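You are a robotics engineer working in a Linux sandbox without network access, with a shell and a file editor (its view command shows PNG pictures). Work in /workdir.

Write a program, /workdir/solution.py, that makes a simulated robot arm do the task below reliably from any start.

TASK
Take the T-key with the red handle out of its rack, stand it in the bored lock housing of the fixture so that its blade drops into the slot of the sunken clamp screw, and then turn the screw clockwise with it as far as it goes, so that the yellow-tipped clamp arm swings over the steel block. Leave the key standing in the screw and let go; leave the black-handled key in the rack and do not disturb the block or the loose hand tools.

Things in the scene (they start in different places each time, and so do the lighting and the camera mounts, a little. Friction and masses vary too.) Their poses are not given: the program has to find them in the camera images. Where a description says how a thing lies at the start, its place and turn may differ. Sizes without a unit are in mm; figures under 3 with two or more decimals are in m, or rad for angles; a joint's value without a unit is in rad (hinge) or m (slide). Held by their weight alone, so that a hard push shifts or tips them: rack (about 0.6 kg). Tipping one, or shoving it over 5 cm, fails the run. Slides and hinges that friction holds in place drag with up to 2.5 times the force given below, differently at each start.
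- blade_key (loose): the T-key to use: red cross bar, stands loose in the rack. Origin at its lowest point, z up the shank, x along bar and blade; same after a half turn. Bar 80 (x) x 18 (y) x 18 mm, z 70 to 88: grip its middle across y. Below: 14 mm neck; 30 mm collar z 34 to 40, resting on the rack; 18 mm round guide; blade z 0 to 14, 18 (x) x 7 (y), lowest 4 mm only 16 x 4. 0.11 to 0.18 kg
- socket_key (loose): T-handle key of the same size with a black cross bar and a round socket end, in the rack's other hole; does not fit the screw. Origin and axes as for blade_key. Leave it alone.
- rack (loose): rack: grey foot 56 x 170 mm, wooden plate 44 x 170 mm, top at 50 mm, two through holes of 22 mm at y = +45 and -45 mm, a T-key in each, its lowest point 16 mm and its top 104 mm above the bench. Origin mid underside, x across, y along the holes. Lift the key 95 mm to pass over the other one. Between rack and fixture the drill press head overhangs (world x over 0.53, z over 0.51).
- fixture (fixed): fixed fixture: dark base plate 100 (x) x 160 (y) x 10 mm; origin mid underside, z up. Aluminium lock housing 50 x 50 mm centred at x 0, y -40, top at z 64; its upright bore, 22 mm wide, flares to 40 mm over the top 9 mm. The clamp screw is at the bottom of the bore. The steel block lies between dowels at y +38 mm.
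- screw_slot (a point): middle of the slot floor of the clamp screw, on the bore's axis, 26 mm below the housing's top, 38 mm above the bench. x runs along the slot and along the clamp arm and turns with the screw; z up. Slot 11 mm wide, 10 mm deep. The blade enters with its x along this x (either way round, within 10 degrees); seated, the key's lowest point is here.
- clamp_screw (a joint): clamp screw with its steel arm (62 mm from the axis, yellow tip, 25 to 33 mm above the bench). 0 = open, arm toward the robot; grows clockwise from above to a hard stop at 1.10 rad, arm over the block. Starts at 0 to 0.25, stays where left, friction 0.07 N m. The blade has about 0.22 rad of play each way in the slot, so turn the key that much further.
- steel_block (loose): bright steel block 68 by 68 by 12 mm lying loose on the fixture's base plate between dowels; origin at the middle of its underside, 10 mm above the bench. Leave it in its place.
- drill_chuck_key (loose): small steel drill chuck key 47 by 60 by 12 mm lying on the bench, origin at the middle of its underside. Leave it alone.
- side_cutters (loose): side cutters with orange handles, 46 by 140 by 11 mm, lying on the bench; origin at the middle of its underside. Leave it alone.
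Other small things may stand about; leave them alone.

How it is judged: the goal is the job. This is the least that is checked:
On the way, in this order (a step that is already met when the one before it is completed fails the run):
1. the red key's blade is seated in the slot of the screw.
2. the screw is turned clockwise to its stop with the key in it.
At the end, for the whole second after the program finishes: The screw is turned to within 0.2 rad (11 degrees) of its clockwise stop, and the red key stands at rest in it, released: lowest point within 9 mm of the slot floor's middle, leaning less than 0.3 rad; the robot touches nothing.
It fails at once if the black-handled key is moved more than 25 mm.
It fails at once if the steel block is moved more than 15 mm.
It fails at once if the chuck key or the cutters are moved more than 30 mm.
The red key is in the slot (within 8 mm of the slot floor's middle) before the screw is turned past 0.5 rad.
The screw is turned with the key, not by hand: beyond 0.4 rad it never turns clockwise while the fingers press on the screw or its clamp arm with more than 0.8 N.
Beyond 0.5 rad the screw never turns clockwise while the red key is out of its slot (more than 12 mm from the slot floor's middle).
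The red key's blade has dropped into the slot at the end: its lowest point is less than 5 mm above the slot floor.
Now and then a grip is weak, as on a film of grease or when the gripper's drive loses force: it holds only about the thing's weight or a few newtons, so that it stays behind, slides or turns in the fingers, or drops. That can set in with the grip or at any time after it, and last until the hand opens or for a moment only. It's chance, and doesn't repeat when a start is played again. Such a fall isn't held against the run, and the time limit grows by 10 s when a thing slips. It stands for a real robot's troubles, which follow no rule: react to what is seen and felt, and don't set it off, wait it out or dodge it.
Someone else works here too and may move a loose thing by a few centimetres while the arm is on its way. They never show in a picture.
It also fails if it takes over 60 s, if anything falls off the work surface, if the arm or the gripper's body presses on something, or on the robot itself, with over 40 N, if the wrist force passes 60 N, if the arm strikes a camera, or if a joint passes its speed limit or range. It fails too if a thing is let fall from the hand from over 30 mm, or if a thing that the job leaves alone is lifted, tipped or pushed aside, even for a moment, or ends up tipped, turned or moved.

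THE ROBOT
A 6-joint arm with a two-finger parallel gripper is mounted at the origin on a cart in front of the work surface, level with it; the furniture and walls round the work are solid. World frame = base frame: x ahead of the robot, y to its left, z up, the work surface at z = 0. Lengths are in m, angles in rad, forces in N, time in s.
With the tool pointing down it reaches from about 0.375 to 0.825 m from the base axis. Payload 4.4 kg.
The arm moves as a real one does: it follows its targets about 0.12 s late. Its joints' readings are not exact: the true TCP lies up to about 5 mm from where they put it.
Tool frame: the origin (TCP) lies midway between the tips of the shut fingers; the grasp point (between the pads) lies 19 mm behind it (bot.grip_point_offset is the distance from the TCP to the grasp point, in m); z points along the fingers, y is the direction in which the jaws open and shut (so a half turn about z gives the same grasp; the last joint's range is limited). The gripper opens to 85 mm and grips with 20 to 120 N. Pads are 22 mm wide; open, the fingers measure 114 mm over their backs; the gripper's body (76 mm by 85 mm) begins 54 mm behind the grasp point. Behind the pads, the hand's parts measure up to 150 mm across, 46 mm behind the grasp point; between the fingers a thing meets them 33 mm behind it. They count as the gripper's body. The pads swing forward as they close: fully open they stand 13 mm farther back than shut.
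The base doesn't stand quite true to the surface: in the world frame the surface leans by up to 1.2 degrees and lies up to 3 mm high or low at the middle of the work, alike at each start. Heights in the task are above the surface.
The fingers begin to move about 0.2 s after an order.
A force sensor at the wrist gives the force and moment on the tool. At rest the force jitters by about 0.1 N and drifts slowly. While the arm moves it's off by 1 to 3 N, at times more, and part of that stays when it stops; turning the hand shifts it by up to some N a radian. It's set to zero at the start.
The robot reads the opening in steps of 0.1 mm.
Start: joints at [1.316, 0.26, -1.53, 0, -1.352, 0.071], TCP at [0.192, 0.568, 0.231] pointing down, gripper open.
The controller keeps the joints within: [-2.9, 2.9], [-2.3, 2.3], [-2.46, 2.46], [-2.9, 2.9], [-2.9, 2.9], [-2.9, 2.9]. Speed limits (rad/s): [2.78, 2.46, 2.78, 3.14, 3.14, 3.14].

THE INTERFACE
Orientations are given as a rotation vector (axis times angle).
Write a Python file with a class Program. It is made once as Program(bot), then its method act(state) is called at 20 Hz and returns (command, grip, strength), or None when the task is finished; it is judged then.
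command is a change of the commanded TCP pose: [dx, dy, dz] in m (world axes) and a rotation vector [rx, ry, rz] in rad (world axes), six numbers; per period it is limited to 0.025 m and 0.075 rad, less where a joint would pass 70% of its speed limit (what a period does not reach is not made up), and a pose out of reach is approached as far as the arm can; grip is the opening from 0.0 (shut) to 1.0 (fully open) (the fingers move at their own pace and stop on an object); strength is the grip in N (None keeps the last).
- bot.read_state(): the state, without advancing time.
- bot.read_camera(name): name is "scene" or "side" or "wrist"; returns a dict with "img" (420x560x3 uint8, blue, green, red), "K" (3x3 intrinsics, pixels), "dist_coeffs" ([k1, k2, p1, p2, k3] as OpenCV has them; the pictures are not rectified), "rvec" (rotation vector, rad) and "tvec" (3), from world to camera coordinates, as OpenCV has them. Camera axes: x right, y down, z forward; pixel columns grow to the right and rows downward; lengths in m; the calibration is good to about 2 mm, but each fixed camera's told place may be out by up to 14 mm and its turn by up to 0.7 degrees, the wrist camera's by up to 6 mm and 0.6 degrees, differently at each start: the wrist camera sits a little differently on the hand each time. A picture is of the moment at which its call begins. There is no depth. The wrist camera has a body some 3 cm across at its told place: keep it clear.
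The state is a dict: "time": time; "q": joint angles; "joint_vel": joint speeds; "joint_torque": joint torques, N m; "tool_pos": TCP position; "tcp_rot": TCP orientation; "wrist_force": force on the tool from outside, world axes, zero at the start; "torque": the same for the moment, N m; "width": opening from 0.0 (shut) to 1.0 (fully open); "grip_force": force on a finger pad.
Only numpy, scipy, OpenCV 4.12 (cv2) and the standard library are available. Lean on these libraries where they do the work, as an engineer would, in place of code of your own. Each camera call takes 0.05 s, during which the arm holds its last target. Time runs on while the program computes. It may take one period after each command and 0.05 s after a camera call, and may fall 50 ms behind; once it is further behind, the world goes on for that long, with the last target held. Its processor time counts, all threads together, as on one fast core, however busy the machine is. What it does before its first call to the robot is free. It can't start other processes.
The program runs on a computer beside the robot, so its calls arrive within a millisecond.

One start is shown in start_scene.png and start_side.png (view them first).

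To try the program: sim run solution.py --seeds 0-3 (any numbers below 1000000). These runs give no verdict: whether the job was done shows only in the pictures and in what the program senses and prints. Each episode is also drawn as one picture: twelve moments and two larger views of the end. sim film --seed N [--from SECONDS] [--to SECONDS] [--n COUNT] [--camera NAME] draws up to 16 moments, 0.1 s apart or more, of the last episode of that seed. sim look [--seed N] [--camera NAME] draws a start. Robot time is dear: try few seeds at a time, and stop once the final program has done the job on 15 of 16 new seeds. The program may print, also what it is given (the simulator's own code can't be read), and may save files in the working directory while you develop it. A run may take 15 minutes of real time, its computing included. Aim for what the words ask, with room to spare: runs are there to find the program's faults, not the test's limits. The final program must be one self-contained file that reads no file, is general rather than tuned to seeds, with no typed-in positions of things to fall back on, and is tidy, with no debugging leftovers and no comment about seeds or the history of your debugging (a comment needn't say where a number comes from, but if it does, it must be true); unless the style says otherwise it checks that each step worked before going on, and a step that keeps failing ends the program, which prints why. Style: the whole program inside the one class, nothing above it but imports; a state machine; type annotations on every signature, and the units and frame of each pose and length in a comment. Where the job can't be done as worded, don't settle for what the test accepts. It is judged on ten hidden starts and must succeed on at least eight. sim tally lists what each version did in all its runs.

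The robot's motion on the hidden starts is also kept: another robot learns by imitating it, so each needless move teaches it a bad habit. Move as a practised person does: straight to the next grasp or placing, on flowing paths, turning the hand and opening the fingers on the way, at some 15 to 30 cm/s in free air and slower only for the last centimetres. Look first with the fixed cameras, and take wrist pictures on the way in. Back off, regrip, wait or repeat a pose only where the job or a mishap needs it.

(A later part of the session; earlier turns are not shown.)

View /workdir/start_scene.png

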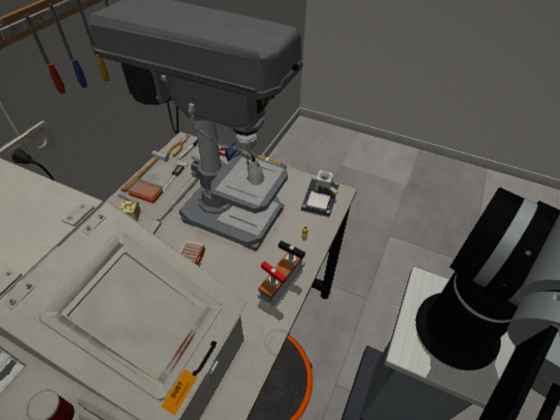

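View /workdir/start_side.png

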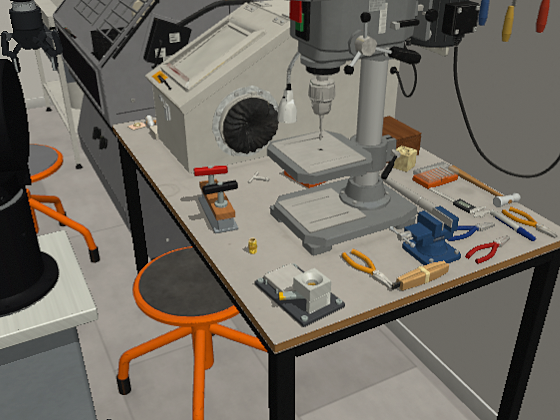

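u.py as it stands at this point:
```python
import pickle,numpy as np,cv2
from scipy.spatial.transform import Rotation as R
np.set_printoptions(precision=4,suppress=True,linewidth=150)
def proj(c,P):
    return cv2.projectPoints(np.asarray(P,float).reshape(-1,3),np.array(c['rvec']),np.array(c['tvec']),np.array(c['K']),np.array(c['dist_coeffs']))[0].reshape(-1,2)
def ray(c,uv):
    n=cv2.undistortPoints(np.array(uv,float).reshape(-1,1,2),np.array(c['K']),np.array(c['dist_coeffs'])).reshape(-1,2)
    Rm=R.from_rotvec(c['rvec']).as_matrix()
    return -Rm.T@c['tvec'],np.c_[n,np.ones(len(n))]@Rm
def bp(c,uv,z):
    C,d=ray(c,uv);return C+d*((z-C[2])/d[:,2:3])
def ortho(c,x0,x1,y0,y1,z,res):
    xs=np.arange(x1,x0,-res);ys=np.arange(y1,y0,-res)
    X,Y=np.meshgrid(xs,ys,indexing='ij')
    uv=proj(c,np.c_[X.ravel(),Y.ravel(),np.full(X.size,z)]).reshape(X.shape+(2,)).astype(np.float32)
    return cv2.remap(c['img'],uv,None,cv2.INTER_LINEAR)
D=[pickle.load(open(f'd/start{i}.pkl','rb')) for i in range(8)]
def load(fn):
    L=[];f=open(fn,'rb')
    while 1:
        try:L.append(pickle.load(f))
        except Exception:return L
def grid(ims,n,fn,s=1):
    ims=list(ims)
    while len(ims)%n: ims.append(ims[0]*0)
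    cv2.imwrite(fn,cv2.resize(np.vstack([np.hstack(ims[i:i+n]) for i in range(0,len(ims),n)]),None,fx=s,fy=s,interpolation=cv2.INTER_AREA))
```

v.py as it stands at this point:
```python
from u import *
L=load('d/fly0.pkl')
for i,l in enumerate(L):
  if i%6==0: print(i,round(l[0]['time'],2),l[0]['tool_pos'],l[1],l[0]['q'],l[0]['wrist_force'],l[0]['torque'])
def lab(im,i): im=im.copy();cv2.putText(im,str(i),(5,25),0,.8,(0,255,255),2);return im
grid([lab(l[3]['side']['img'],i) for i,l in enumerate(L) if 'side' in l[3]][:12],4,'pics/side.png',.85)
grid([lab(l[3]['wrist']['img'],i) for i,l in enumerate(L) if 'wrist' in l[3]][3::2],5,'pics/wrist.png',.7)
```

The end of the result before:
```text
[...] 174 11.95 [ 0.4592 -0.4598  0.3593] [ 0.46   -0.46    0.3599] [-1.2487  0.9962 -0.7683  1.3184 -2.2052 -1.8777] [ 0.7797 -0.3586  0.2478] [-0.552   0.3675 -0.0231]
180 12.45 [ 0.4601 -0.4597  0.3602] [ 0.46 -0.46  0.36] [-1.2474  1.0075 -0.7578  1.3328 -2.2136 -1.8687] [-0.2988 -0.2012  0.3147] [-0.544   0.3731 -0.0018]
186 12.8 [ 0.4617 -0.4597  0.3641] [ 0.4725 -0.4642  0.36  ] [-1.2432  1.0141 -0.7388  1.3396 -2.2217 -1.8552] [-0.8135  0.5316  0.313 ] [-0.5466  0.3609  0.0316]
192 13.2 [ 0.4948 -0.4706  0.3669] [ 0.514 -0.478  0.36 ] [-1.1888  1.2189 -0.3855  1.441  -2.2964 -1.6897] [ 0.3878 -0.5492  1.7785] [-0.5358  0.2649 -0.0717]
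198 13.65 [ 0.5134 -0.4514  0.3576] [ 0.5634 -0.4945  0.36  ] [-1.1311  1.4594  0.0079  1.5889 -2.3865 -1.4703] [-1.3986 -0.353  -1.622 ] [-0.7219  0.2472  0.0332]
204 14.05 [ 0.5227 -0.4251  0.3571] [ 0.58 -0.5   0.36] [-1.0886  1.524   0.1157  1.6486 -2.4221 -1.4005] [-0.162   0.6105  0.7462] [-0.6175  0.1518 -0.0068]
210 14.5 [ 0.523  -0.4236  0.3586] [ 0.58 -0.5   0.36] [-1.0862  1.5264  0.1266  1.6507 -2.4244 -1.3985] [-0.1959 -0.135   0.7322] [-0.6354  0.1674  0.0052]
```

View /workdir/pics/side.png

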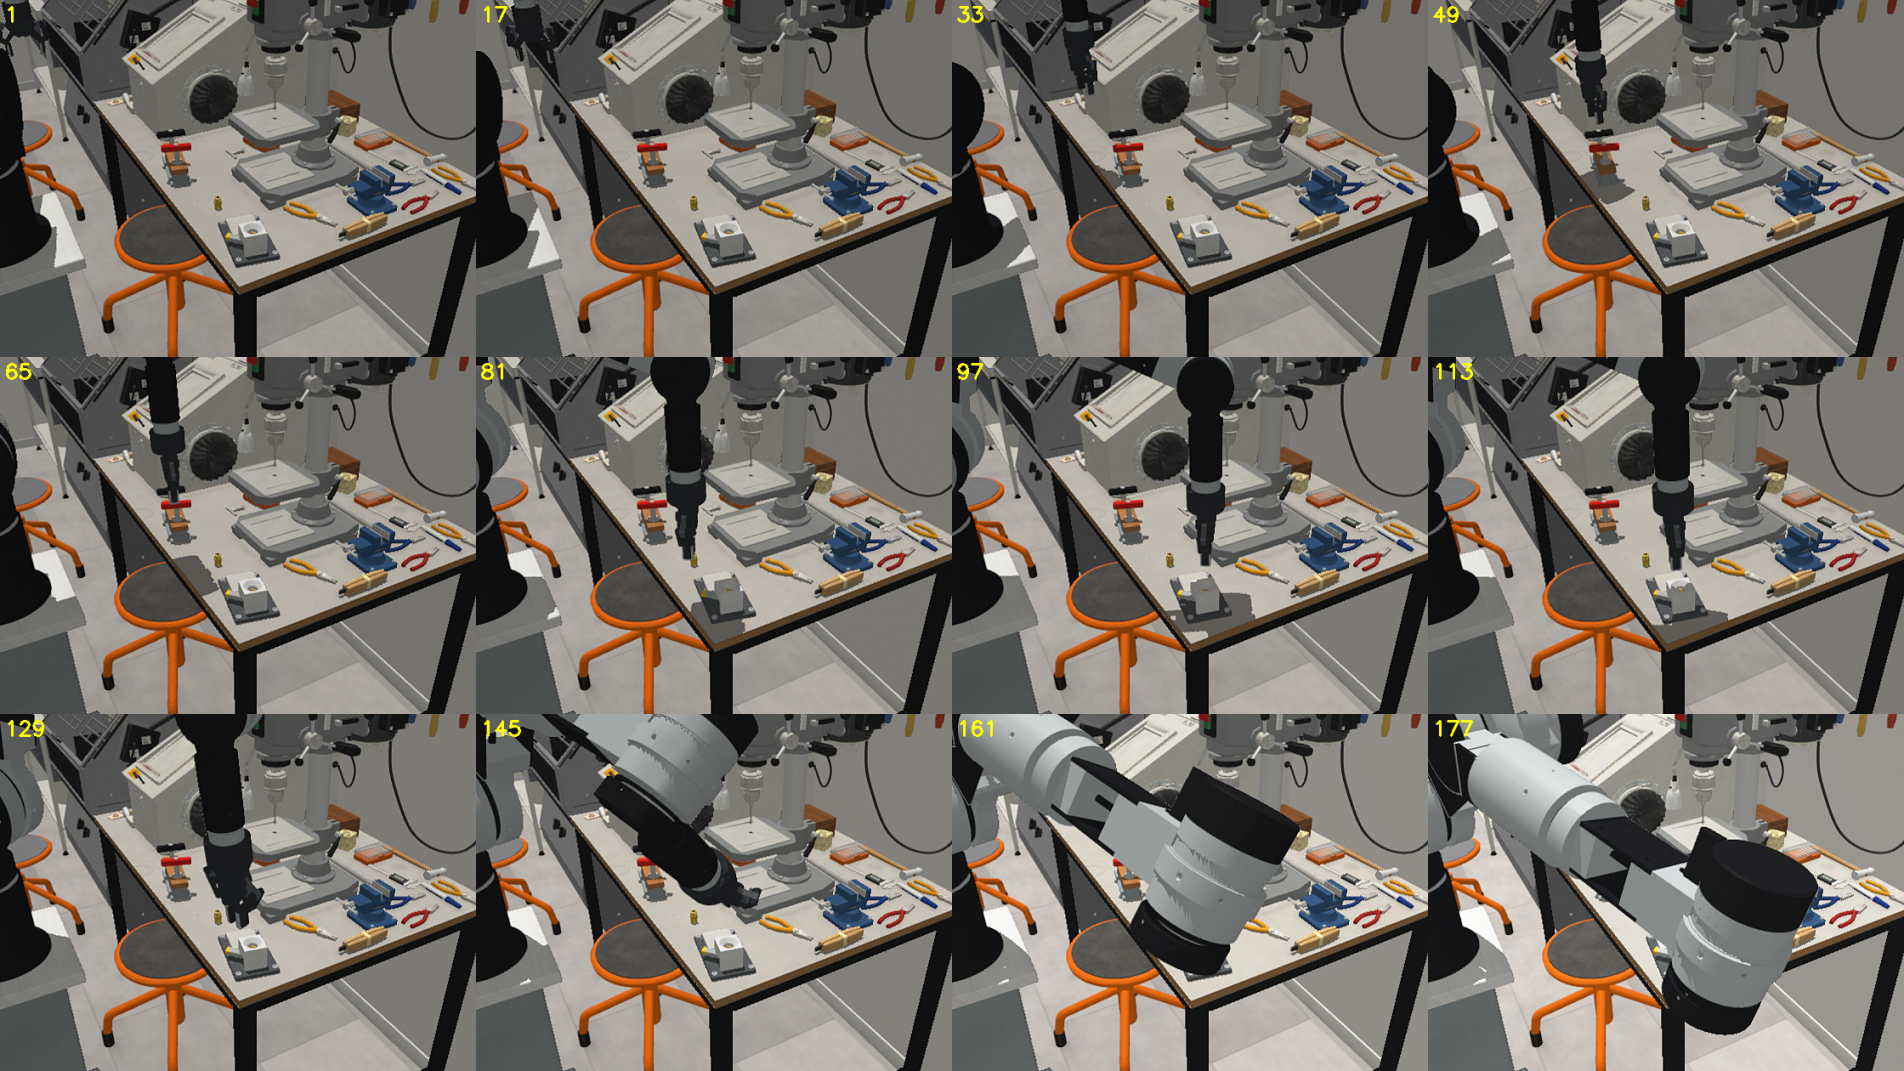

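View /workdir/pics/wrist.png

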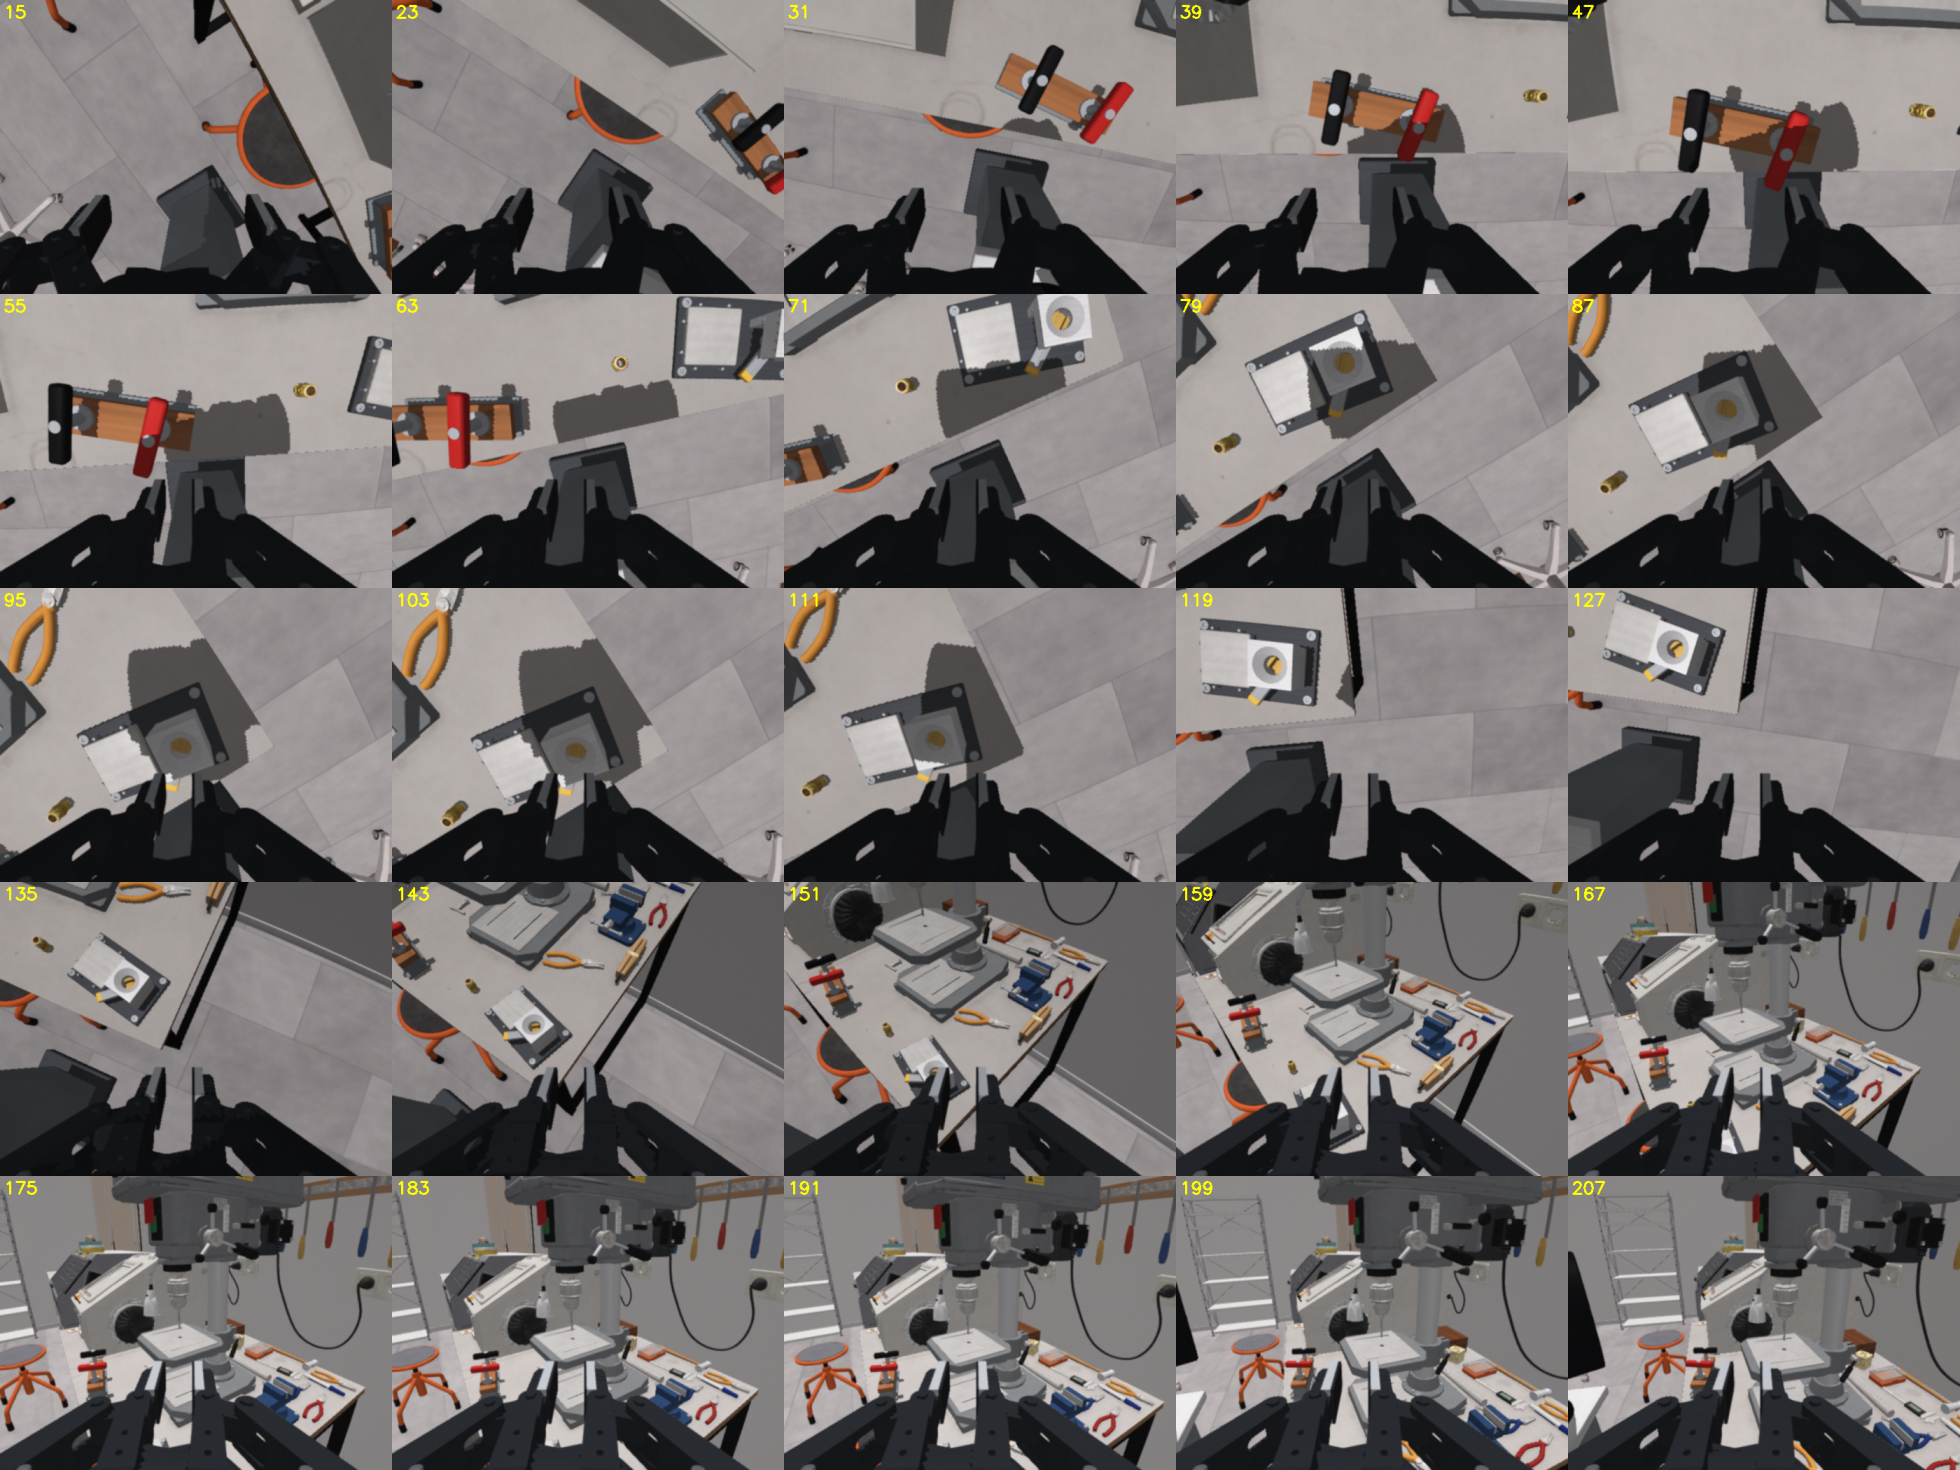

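```bash
cd /workdir; cat > k.py <<'E'
from u import *
from scipy.optimize import least_squares
L=load('d/fly0.pkl')
import itertools
def fk(p,q,s):
    h,l1,l2,l3,o1,o2,e=p
    R1=R.from_euler('z',q[0]);R2=R1*R.from_euler('y',q[1]);R3=R2*R.from_euler('y',-q[2]);R4=R3*R.from_euler('z',s*q[3]);R5=R4*R.from_euler('y',-q[4])
    w=np.array([0,0,h])+R2.apply([0,o1,l1])+R3.apply([e,0,l2])
    return w+R4.apply([0,o2,0])+R5.apply([0,0,l3]),w,R4
if __name__=='__main__':
  for s in(1,-1):
    r=least_squares(lambda p:np.concatenate([fk(p,l[0]['q'],s)[0]-l[0]['tool_pos'] for l in L[::4]]),[.2,.5,.5,.4,0,0,0]);print(s,r.x,np.std(r.fun))
  ims=[L[i][3]['scene']['img'] for i in(1,49,65,97)]+[L[175][3]['wrist']['img'],L[207][3]['wrist']['img']]
  for i,im in enumerate(ims):
    im=cv2.resize((255*(im/255)**.7).astype(np.uint8),None,fx=1.7,fy=1.7);ims[i]=im
  grid(ims,2,'pics/o.png')
E
python3 k.py
```

View /workdir/pics/o.png

```text
1 [ 0.3451  0.3758  0.5142  0.3652  0.0211 -0.0638 -0.    ] 7.645459132719907e-11
-1 [-0.041   0.061   0.4619 -0.1524  0.1974 -0.2209 -0.1664] 0.04590184298393515
```

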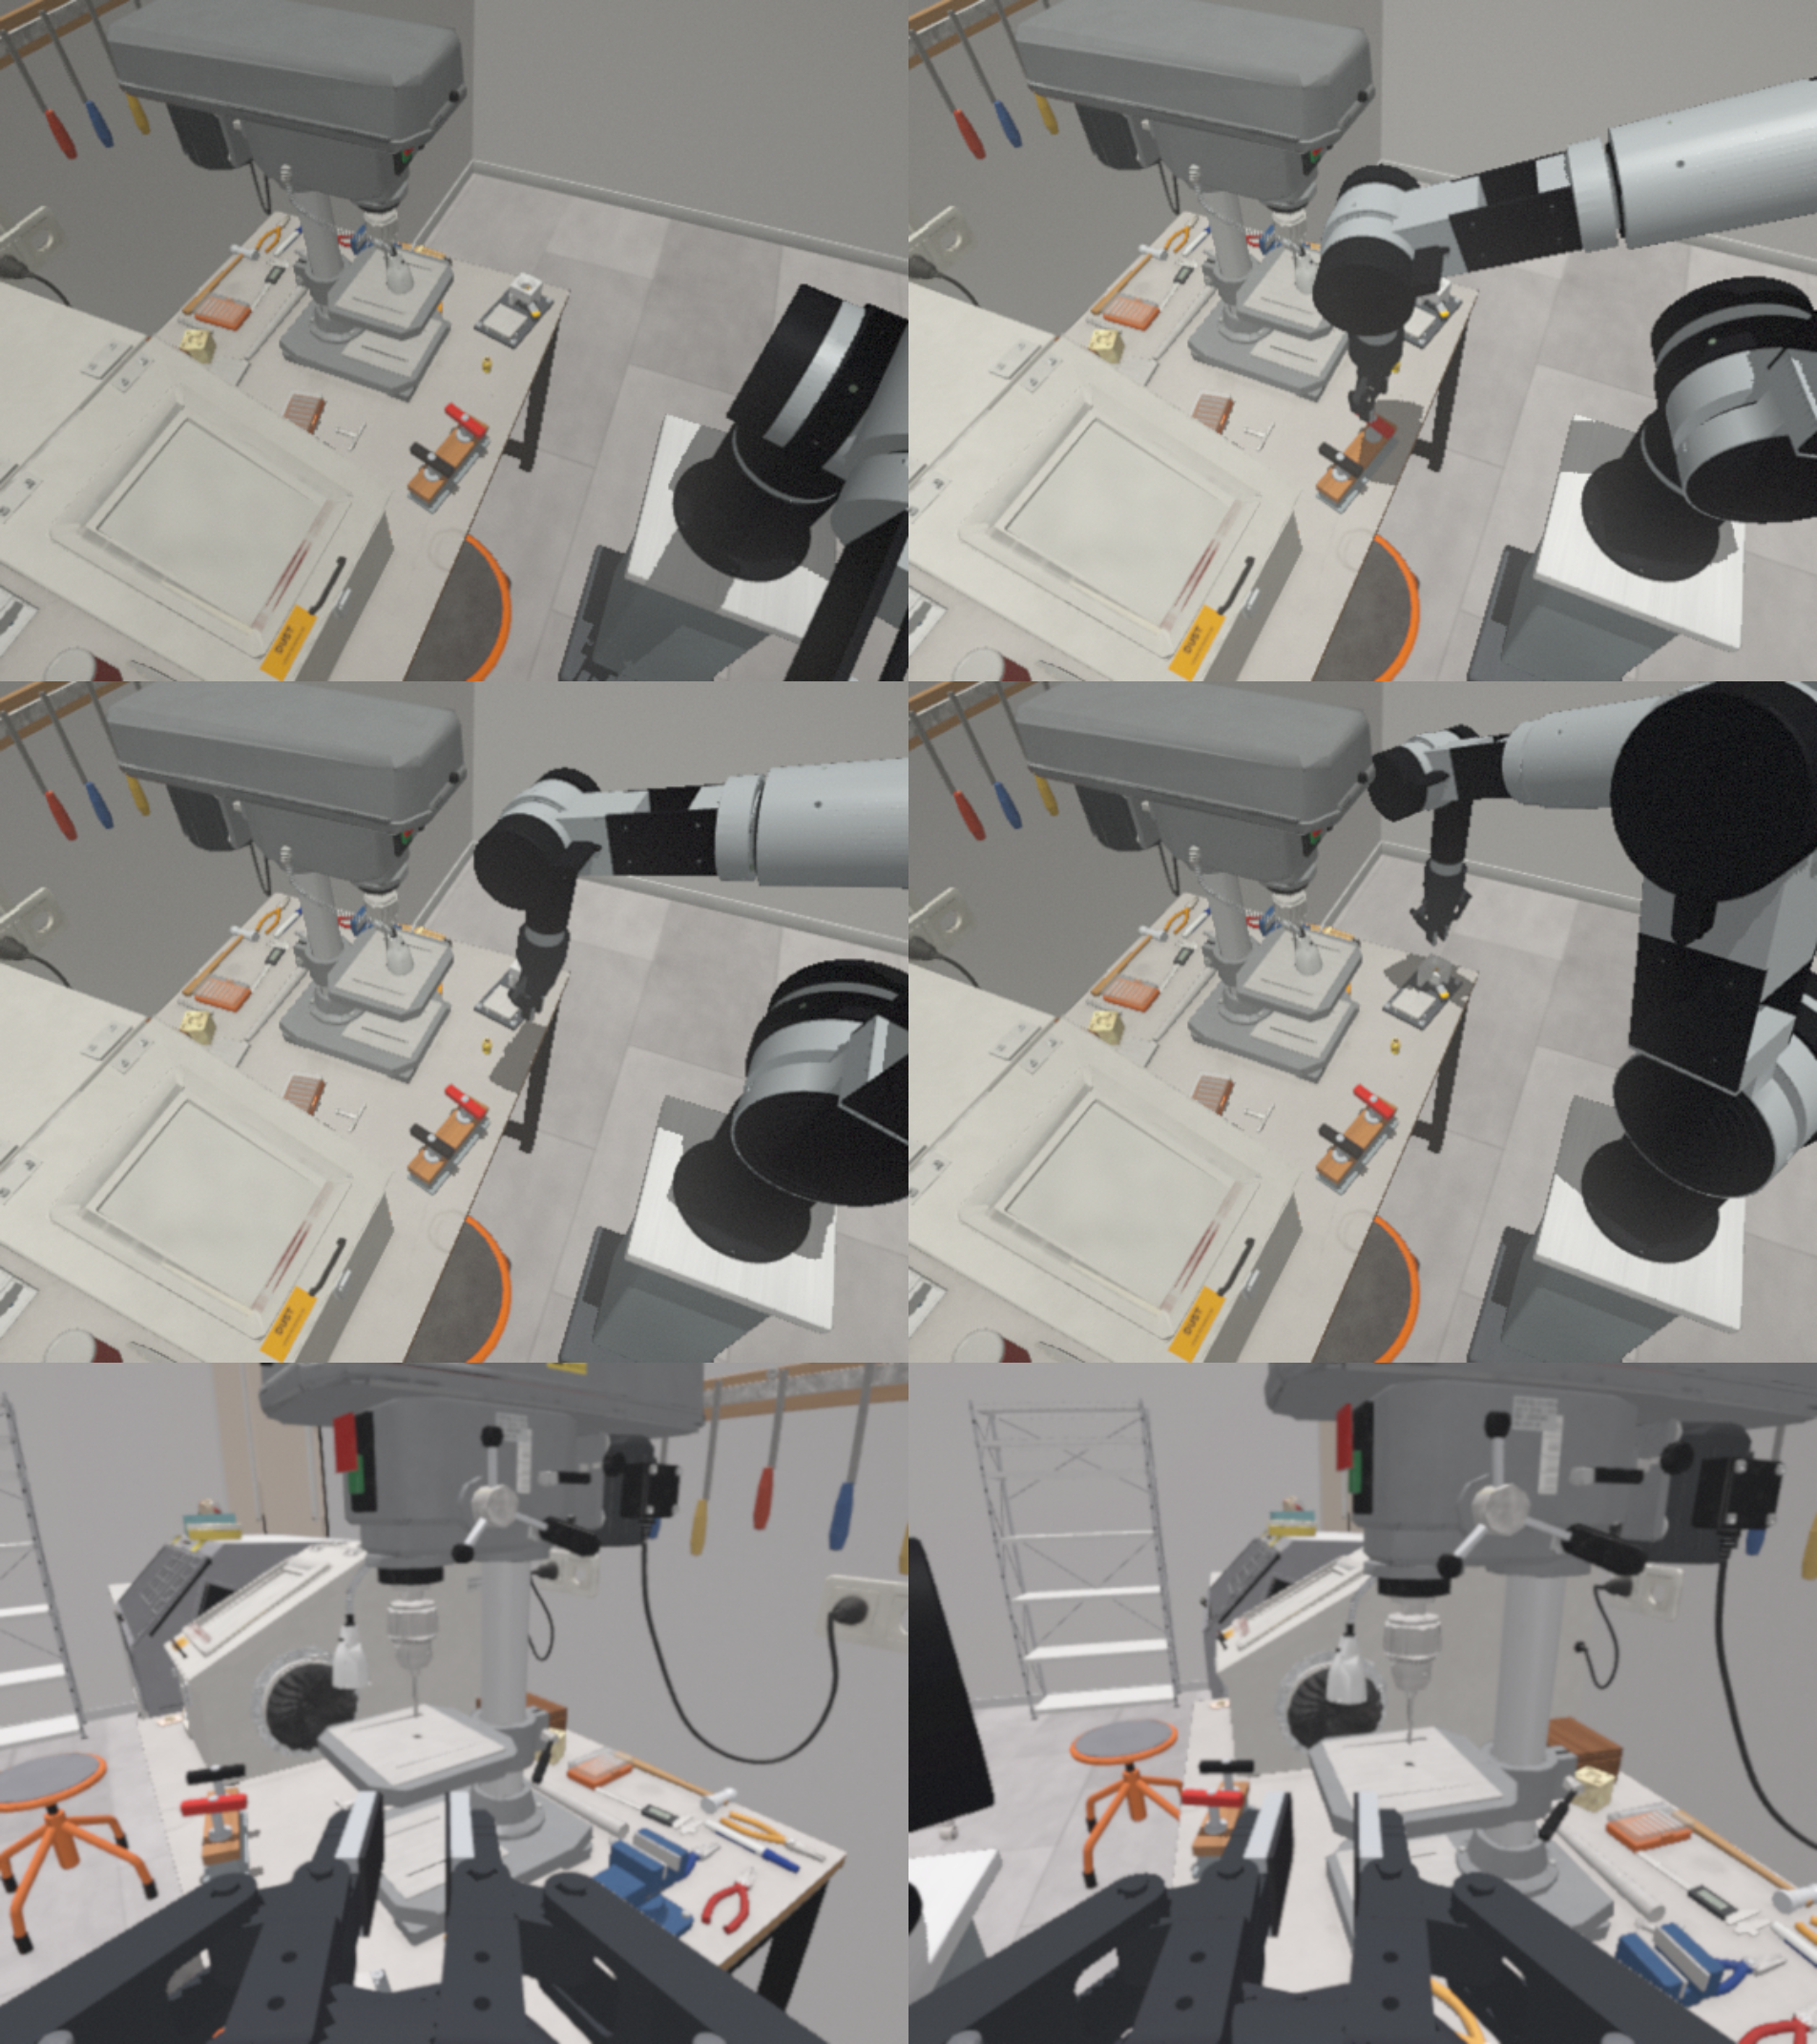

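```bash
cd /workdir; cat > k2.py <<'E'
from k import *
P=[0.3451,0.3758,0.5142,0.3652,0.0211,-0.0638,0]
def tri(obs):
    A=0;b=0
    for c,uv in obs:
        C,d=ray(c,uv);d=d[0]/np.linalg.norm(d[0]);M=np.eye(3)-np.outer(d,d);A=A+M;b=b+M@C
    X=np.linalg.solve(A,b);return X,[proj(c,X)[0]-uv for c,uv in obs]
s=1.622;sc=L[1][3]['scene'];w1=L[175][3]['wrist'];w2=L[207][3]['wrist']
A=lambda x,y:(sc,np.array([x,y])/s);B=lambda x,y:(w1,np.array([x,y-1362.7])/s);C=lambda x,y:(w2,np.array([x-908.5,y-1362.7])/s)
print('red',tri([A(410,155),B(345,1442),C(1344,1437)]))
print('lamp',tri([A(400,280),B(350,1680),C(1348,1697)]))
print('handle',tri([B(462,1553),C(1449,1566)]))
print('table corner',tri([A(450,280),B(380,1785),C(1335,1810)]))
for z in(.55,.58,.6,.62): print(z,bp(sc,np.array([[400,148],[425,138],[465,92],[120,85]])/s,z).round(3).tolist(),bp(w1,np.array([[270,1415-1362.7],[300,1425-1362.7],[690,1430-1362.7]])/s,z).round(3).tolist())
ims=[]
for i,n in((49,'scene'),(65,'scene'),(97,'scene'),(177,'side'),(175,'wrist'),(207,'wrist')):
    c=L[i][3][n];im=cv2.resize((255*(c['img']/255)**.7).astype(np.uint8),None,fx=1.6,fy=1.6)
    q=L[i+1][0]['q']*.33+L[i][0]['q']*.67
    _,w,R4=fk(P,q,1)
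    t=np.linspace(0,6.3,40)
    if n!='wrist':
      for y in(-.064,.095):
        cv2.polylines(im,[(proj(c,w+R4.apply(np.c_[.052*np.cos(t),t*0+y,.052*np.sin(t)]))*1.6).astype(int)],0,(0,255,0))
    for z in(.535,):
      cv2.polylines(im,[(proj(c,[[.55,-.17,z],[.55,-.01,z],[.95,-.01,z],[.95,-.17,z]])*1.6).astype(int)],1,(0,0,255))
    ims.append(im)
grid(ims,2,'pics/o.png')
E
python3 k2.py
```

View /workdir/pics/o.png

```text
red (array([ 0.5998, -0.0789,  0.4903]), [array([-3.6829, -7.944 ]), array([-3.6504,  5.7653]), array([-4.002 ,  5.1886])])
lamp (array([ 0.6099, -0.0521,  0.2564]), [array([-0.2477, -0.0007]), array([1.7762, 1.2788]), array([-1.9959, -1.47  ])])
handle (array([ 0.6551, -0.2008,  0.4034]), [array([0.0959, 0.8729]), array([-0.0452, -1.0377])])
table corner (array([ 0.5768, -0.1607,  0.1842]), [array([-3.0402, -2.4118]), array([-5.797 ,  1.9358]), array([-0.4761,  2.5343])])
0.55 [[0.552, 0.024, 0.55], [0.534, -0.007, 0.55], [0.533, -0.13, 0.55], [0.972, 0.023, 0.55]] [[0.603, 0.148, 0.55], [0.665, 0.221, 0.55], [1.148, -0.063, 0.55]]
0.58 [[0.529, 0.068, 0.58], [0.512, 0.039, 0.58], [0.511, -0.074, 0.58], [0.916, 0.067, 0.58]] [[0.662, 0.356, 0.58], [0.741, 0.451, 0.58], [1.363, 0.085, 0.58]]
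0.6 [[0.513, 0.097, 0.6], [0.498, 0.07, 0.6], [0.496, -0.037, 0.6], [0.879, 0.096, 0.6]] [[0.701, 0.495, 0.6], [0.792, 0.604, 0.6], [1.506, 0.184, 0.6]]
0.62 [[0.498, 0.126, 0.62], [0.483, 0.101, 0.62], [0.482, 0.001, 0.62], [0.842, 0.125, 0.62]] [[0.74, 0.634, 0.62], [0.844, 0.757, 0.62], [1.649, 0.283, 0.62]]
```

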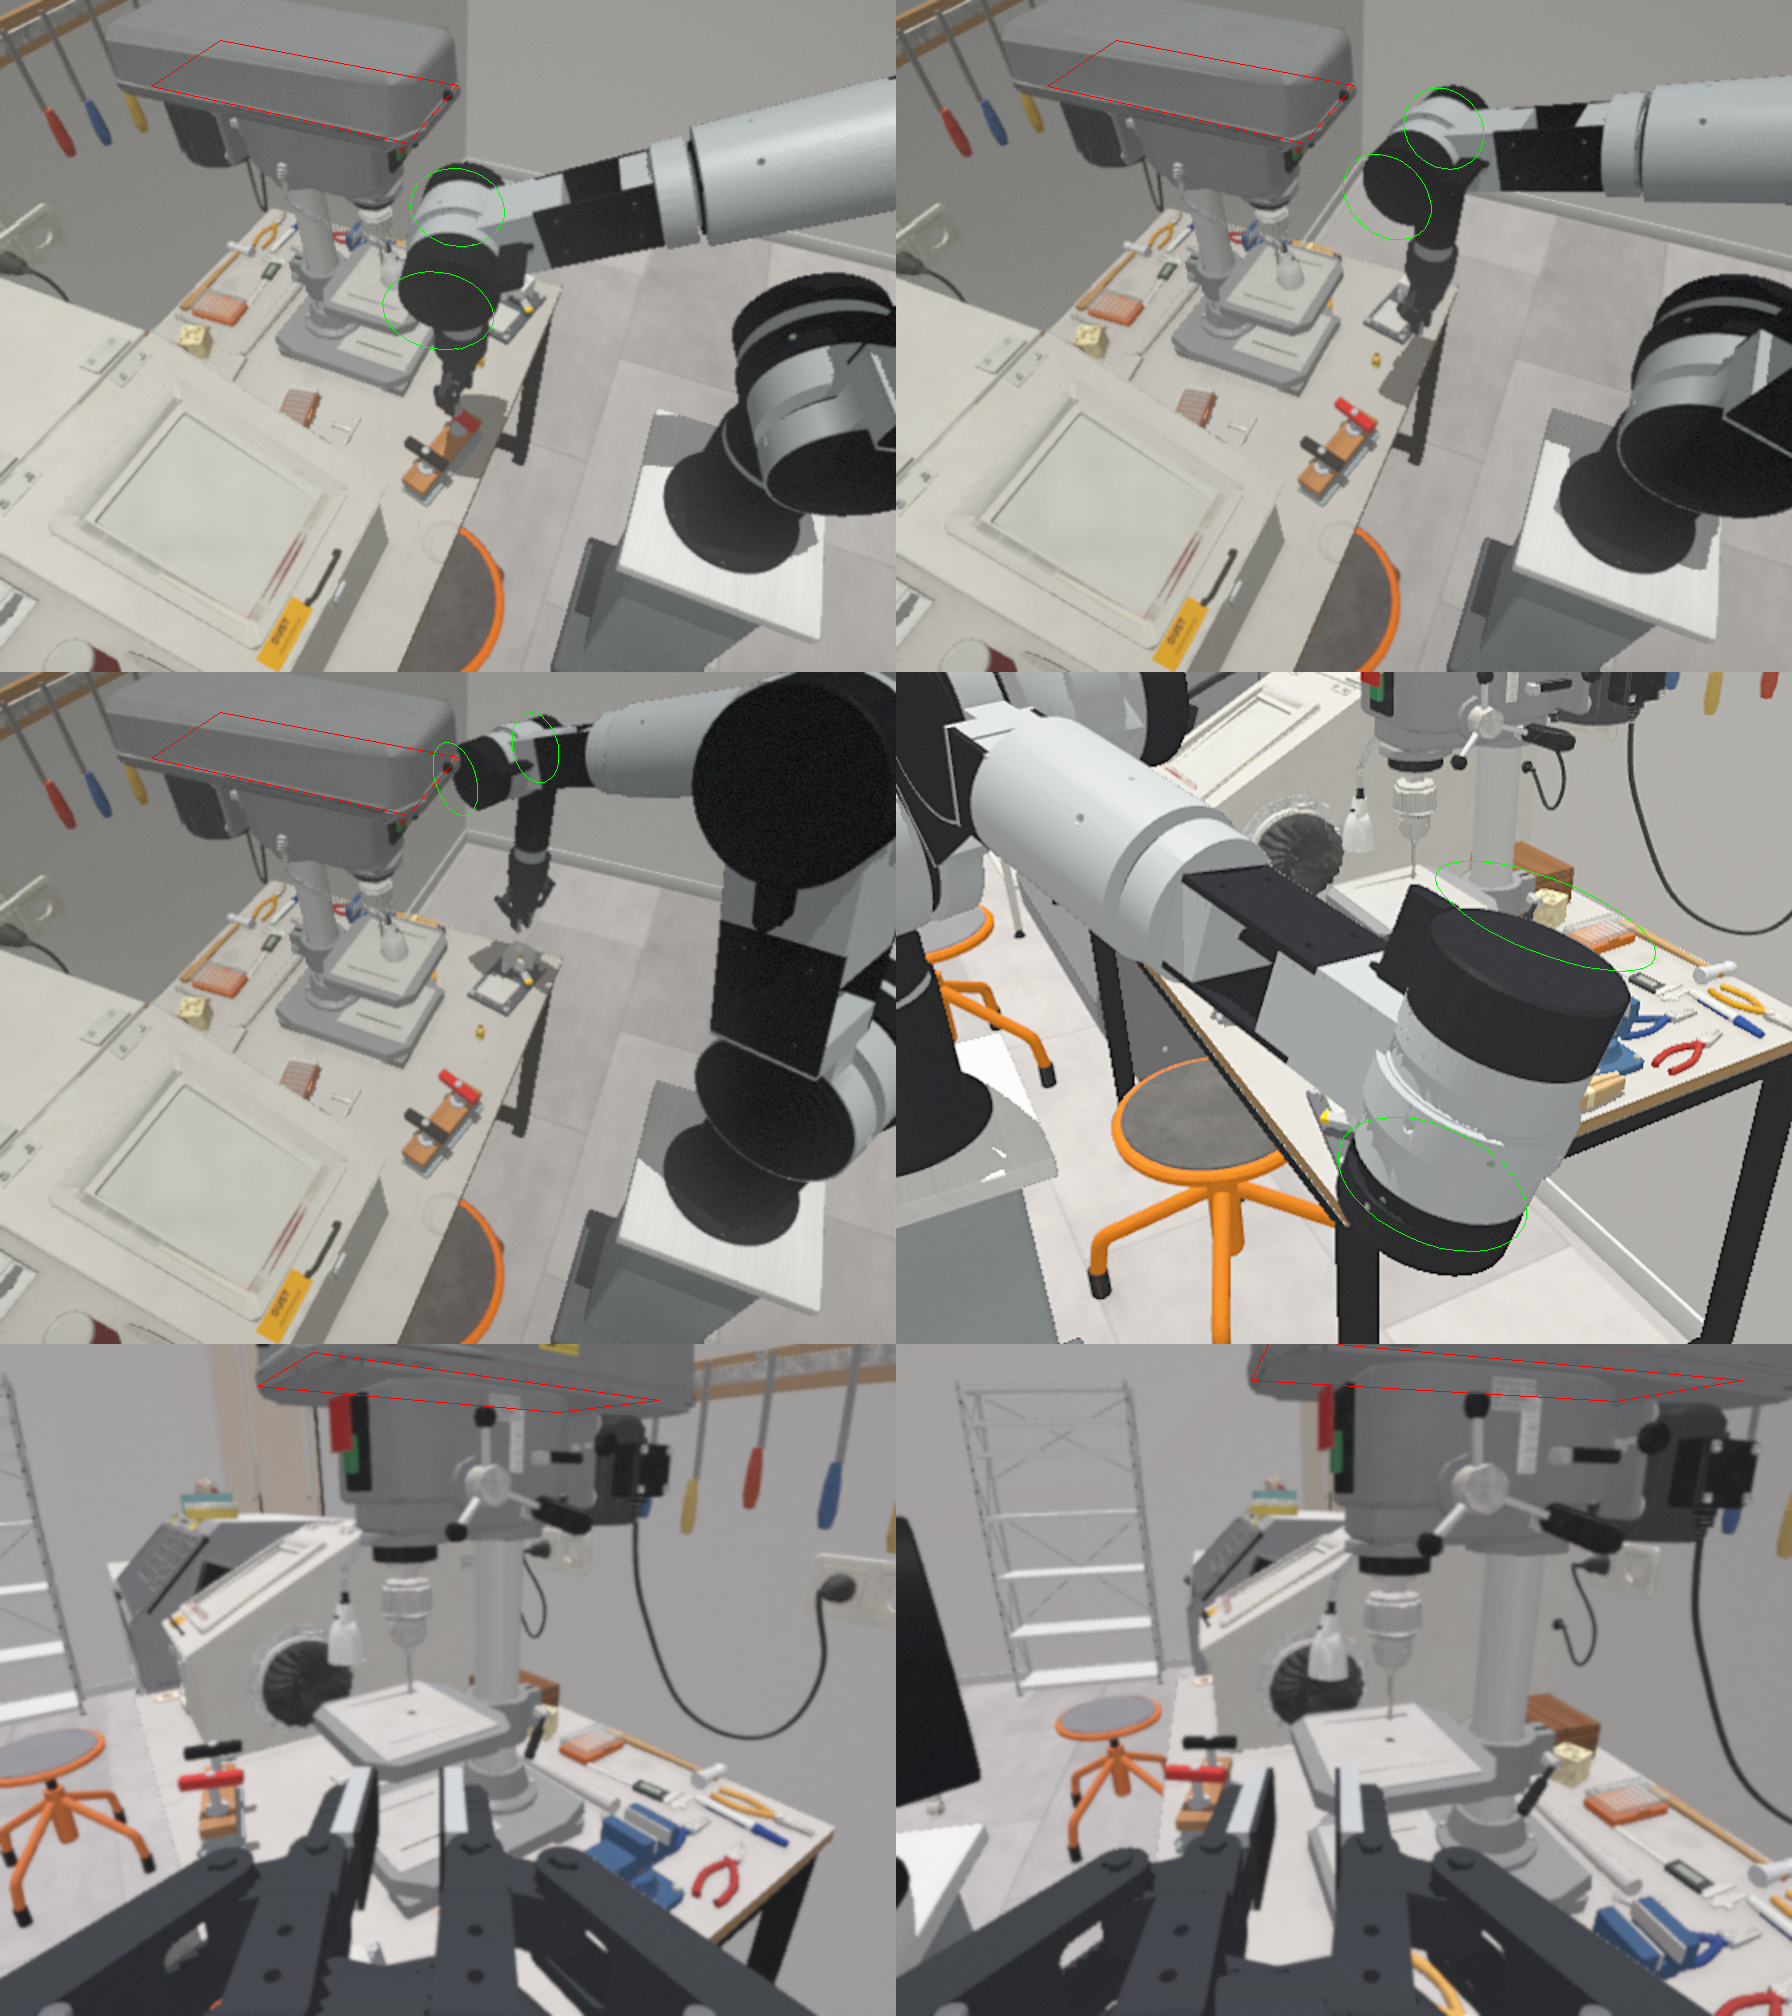

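```bash
cd /workdir; cat > v.py <<'E'
from u import *
L=load('d/fly0.pkl')
g=lambda im:(255*(im/255)**.7).astype(np.uint8)
ims=[g(ortho(L[i][3]['wrist'],.38,.58,-.38,-.18,z,.2/600)[:600,:600]) for i,z in((71,.01),(79,.01),(95,.01),(119,.01))]
ims+=[g(ortho(L[i][3]['wrist'],.40,.52,-.01,.11,z,.12/600)[:600,:600]) for i,z in((47,.104),(63,.104))]
grid(ims,3,'pics/o.png')
E
python3 v.py
```

View /workdir/pics/o.png

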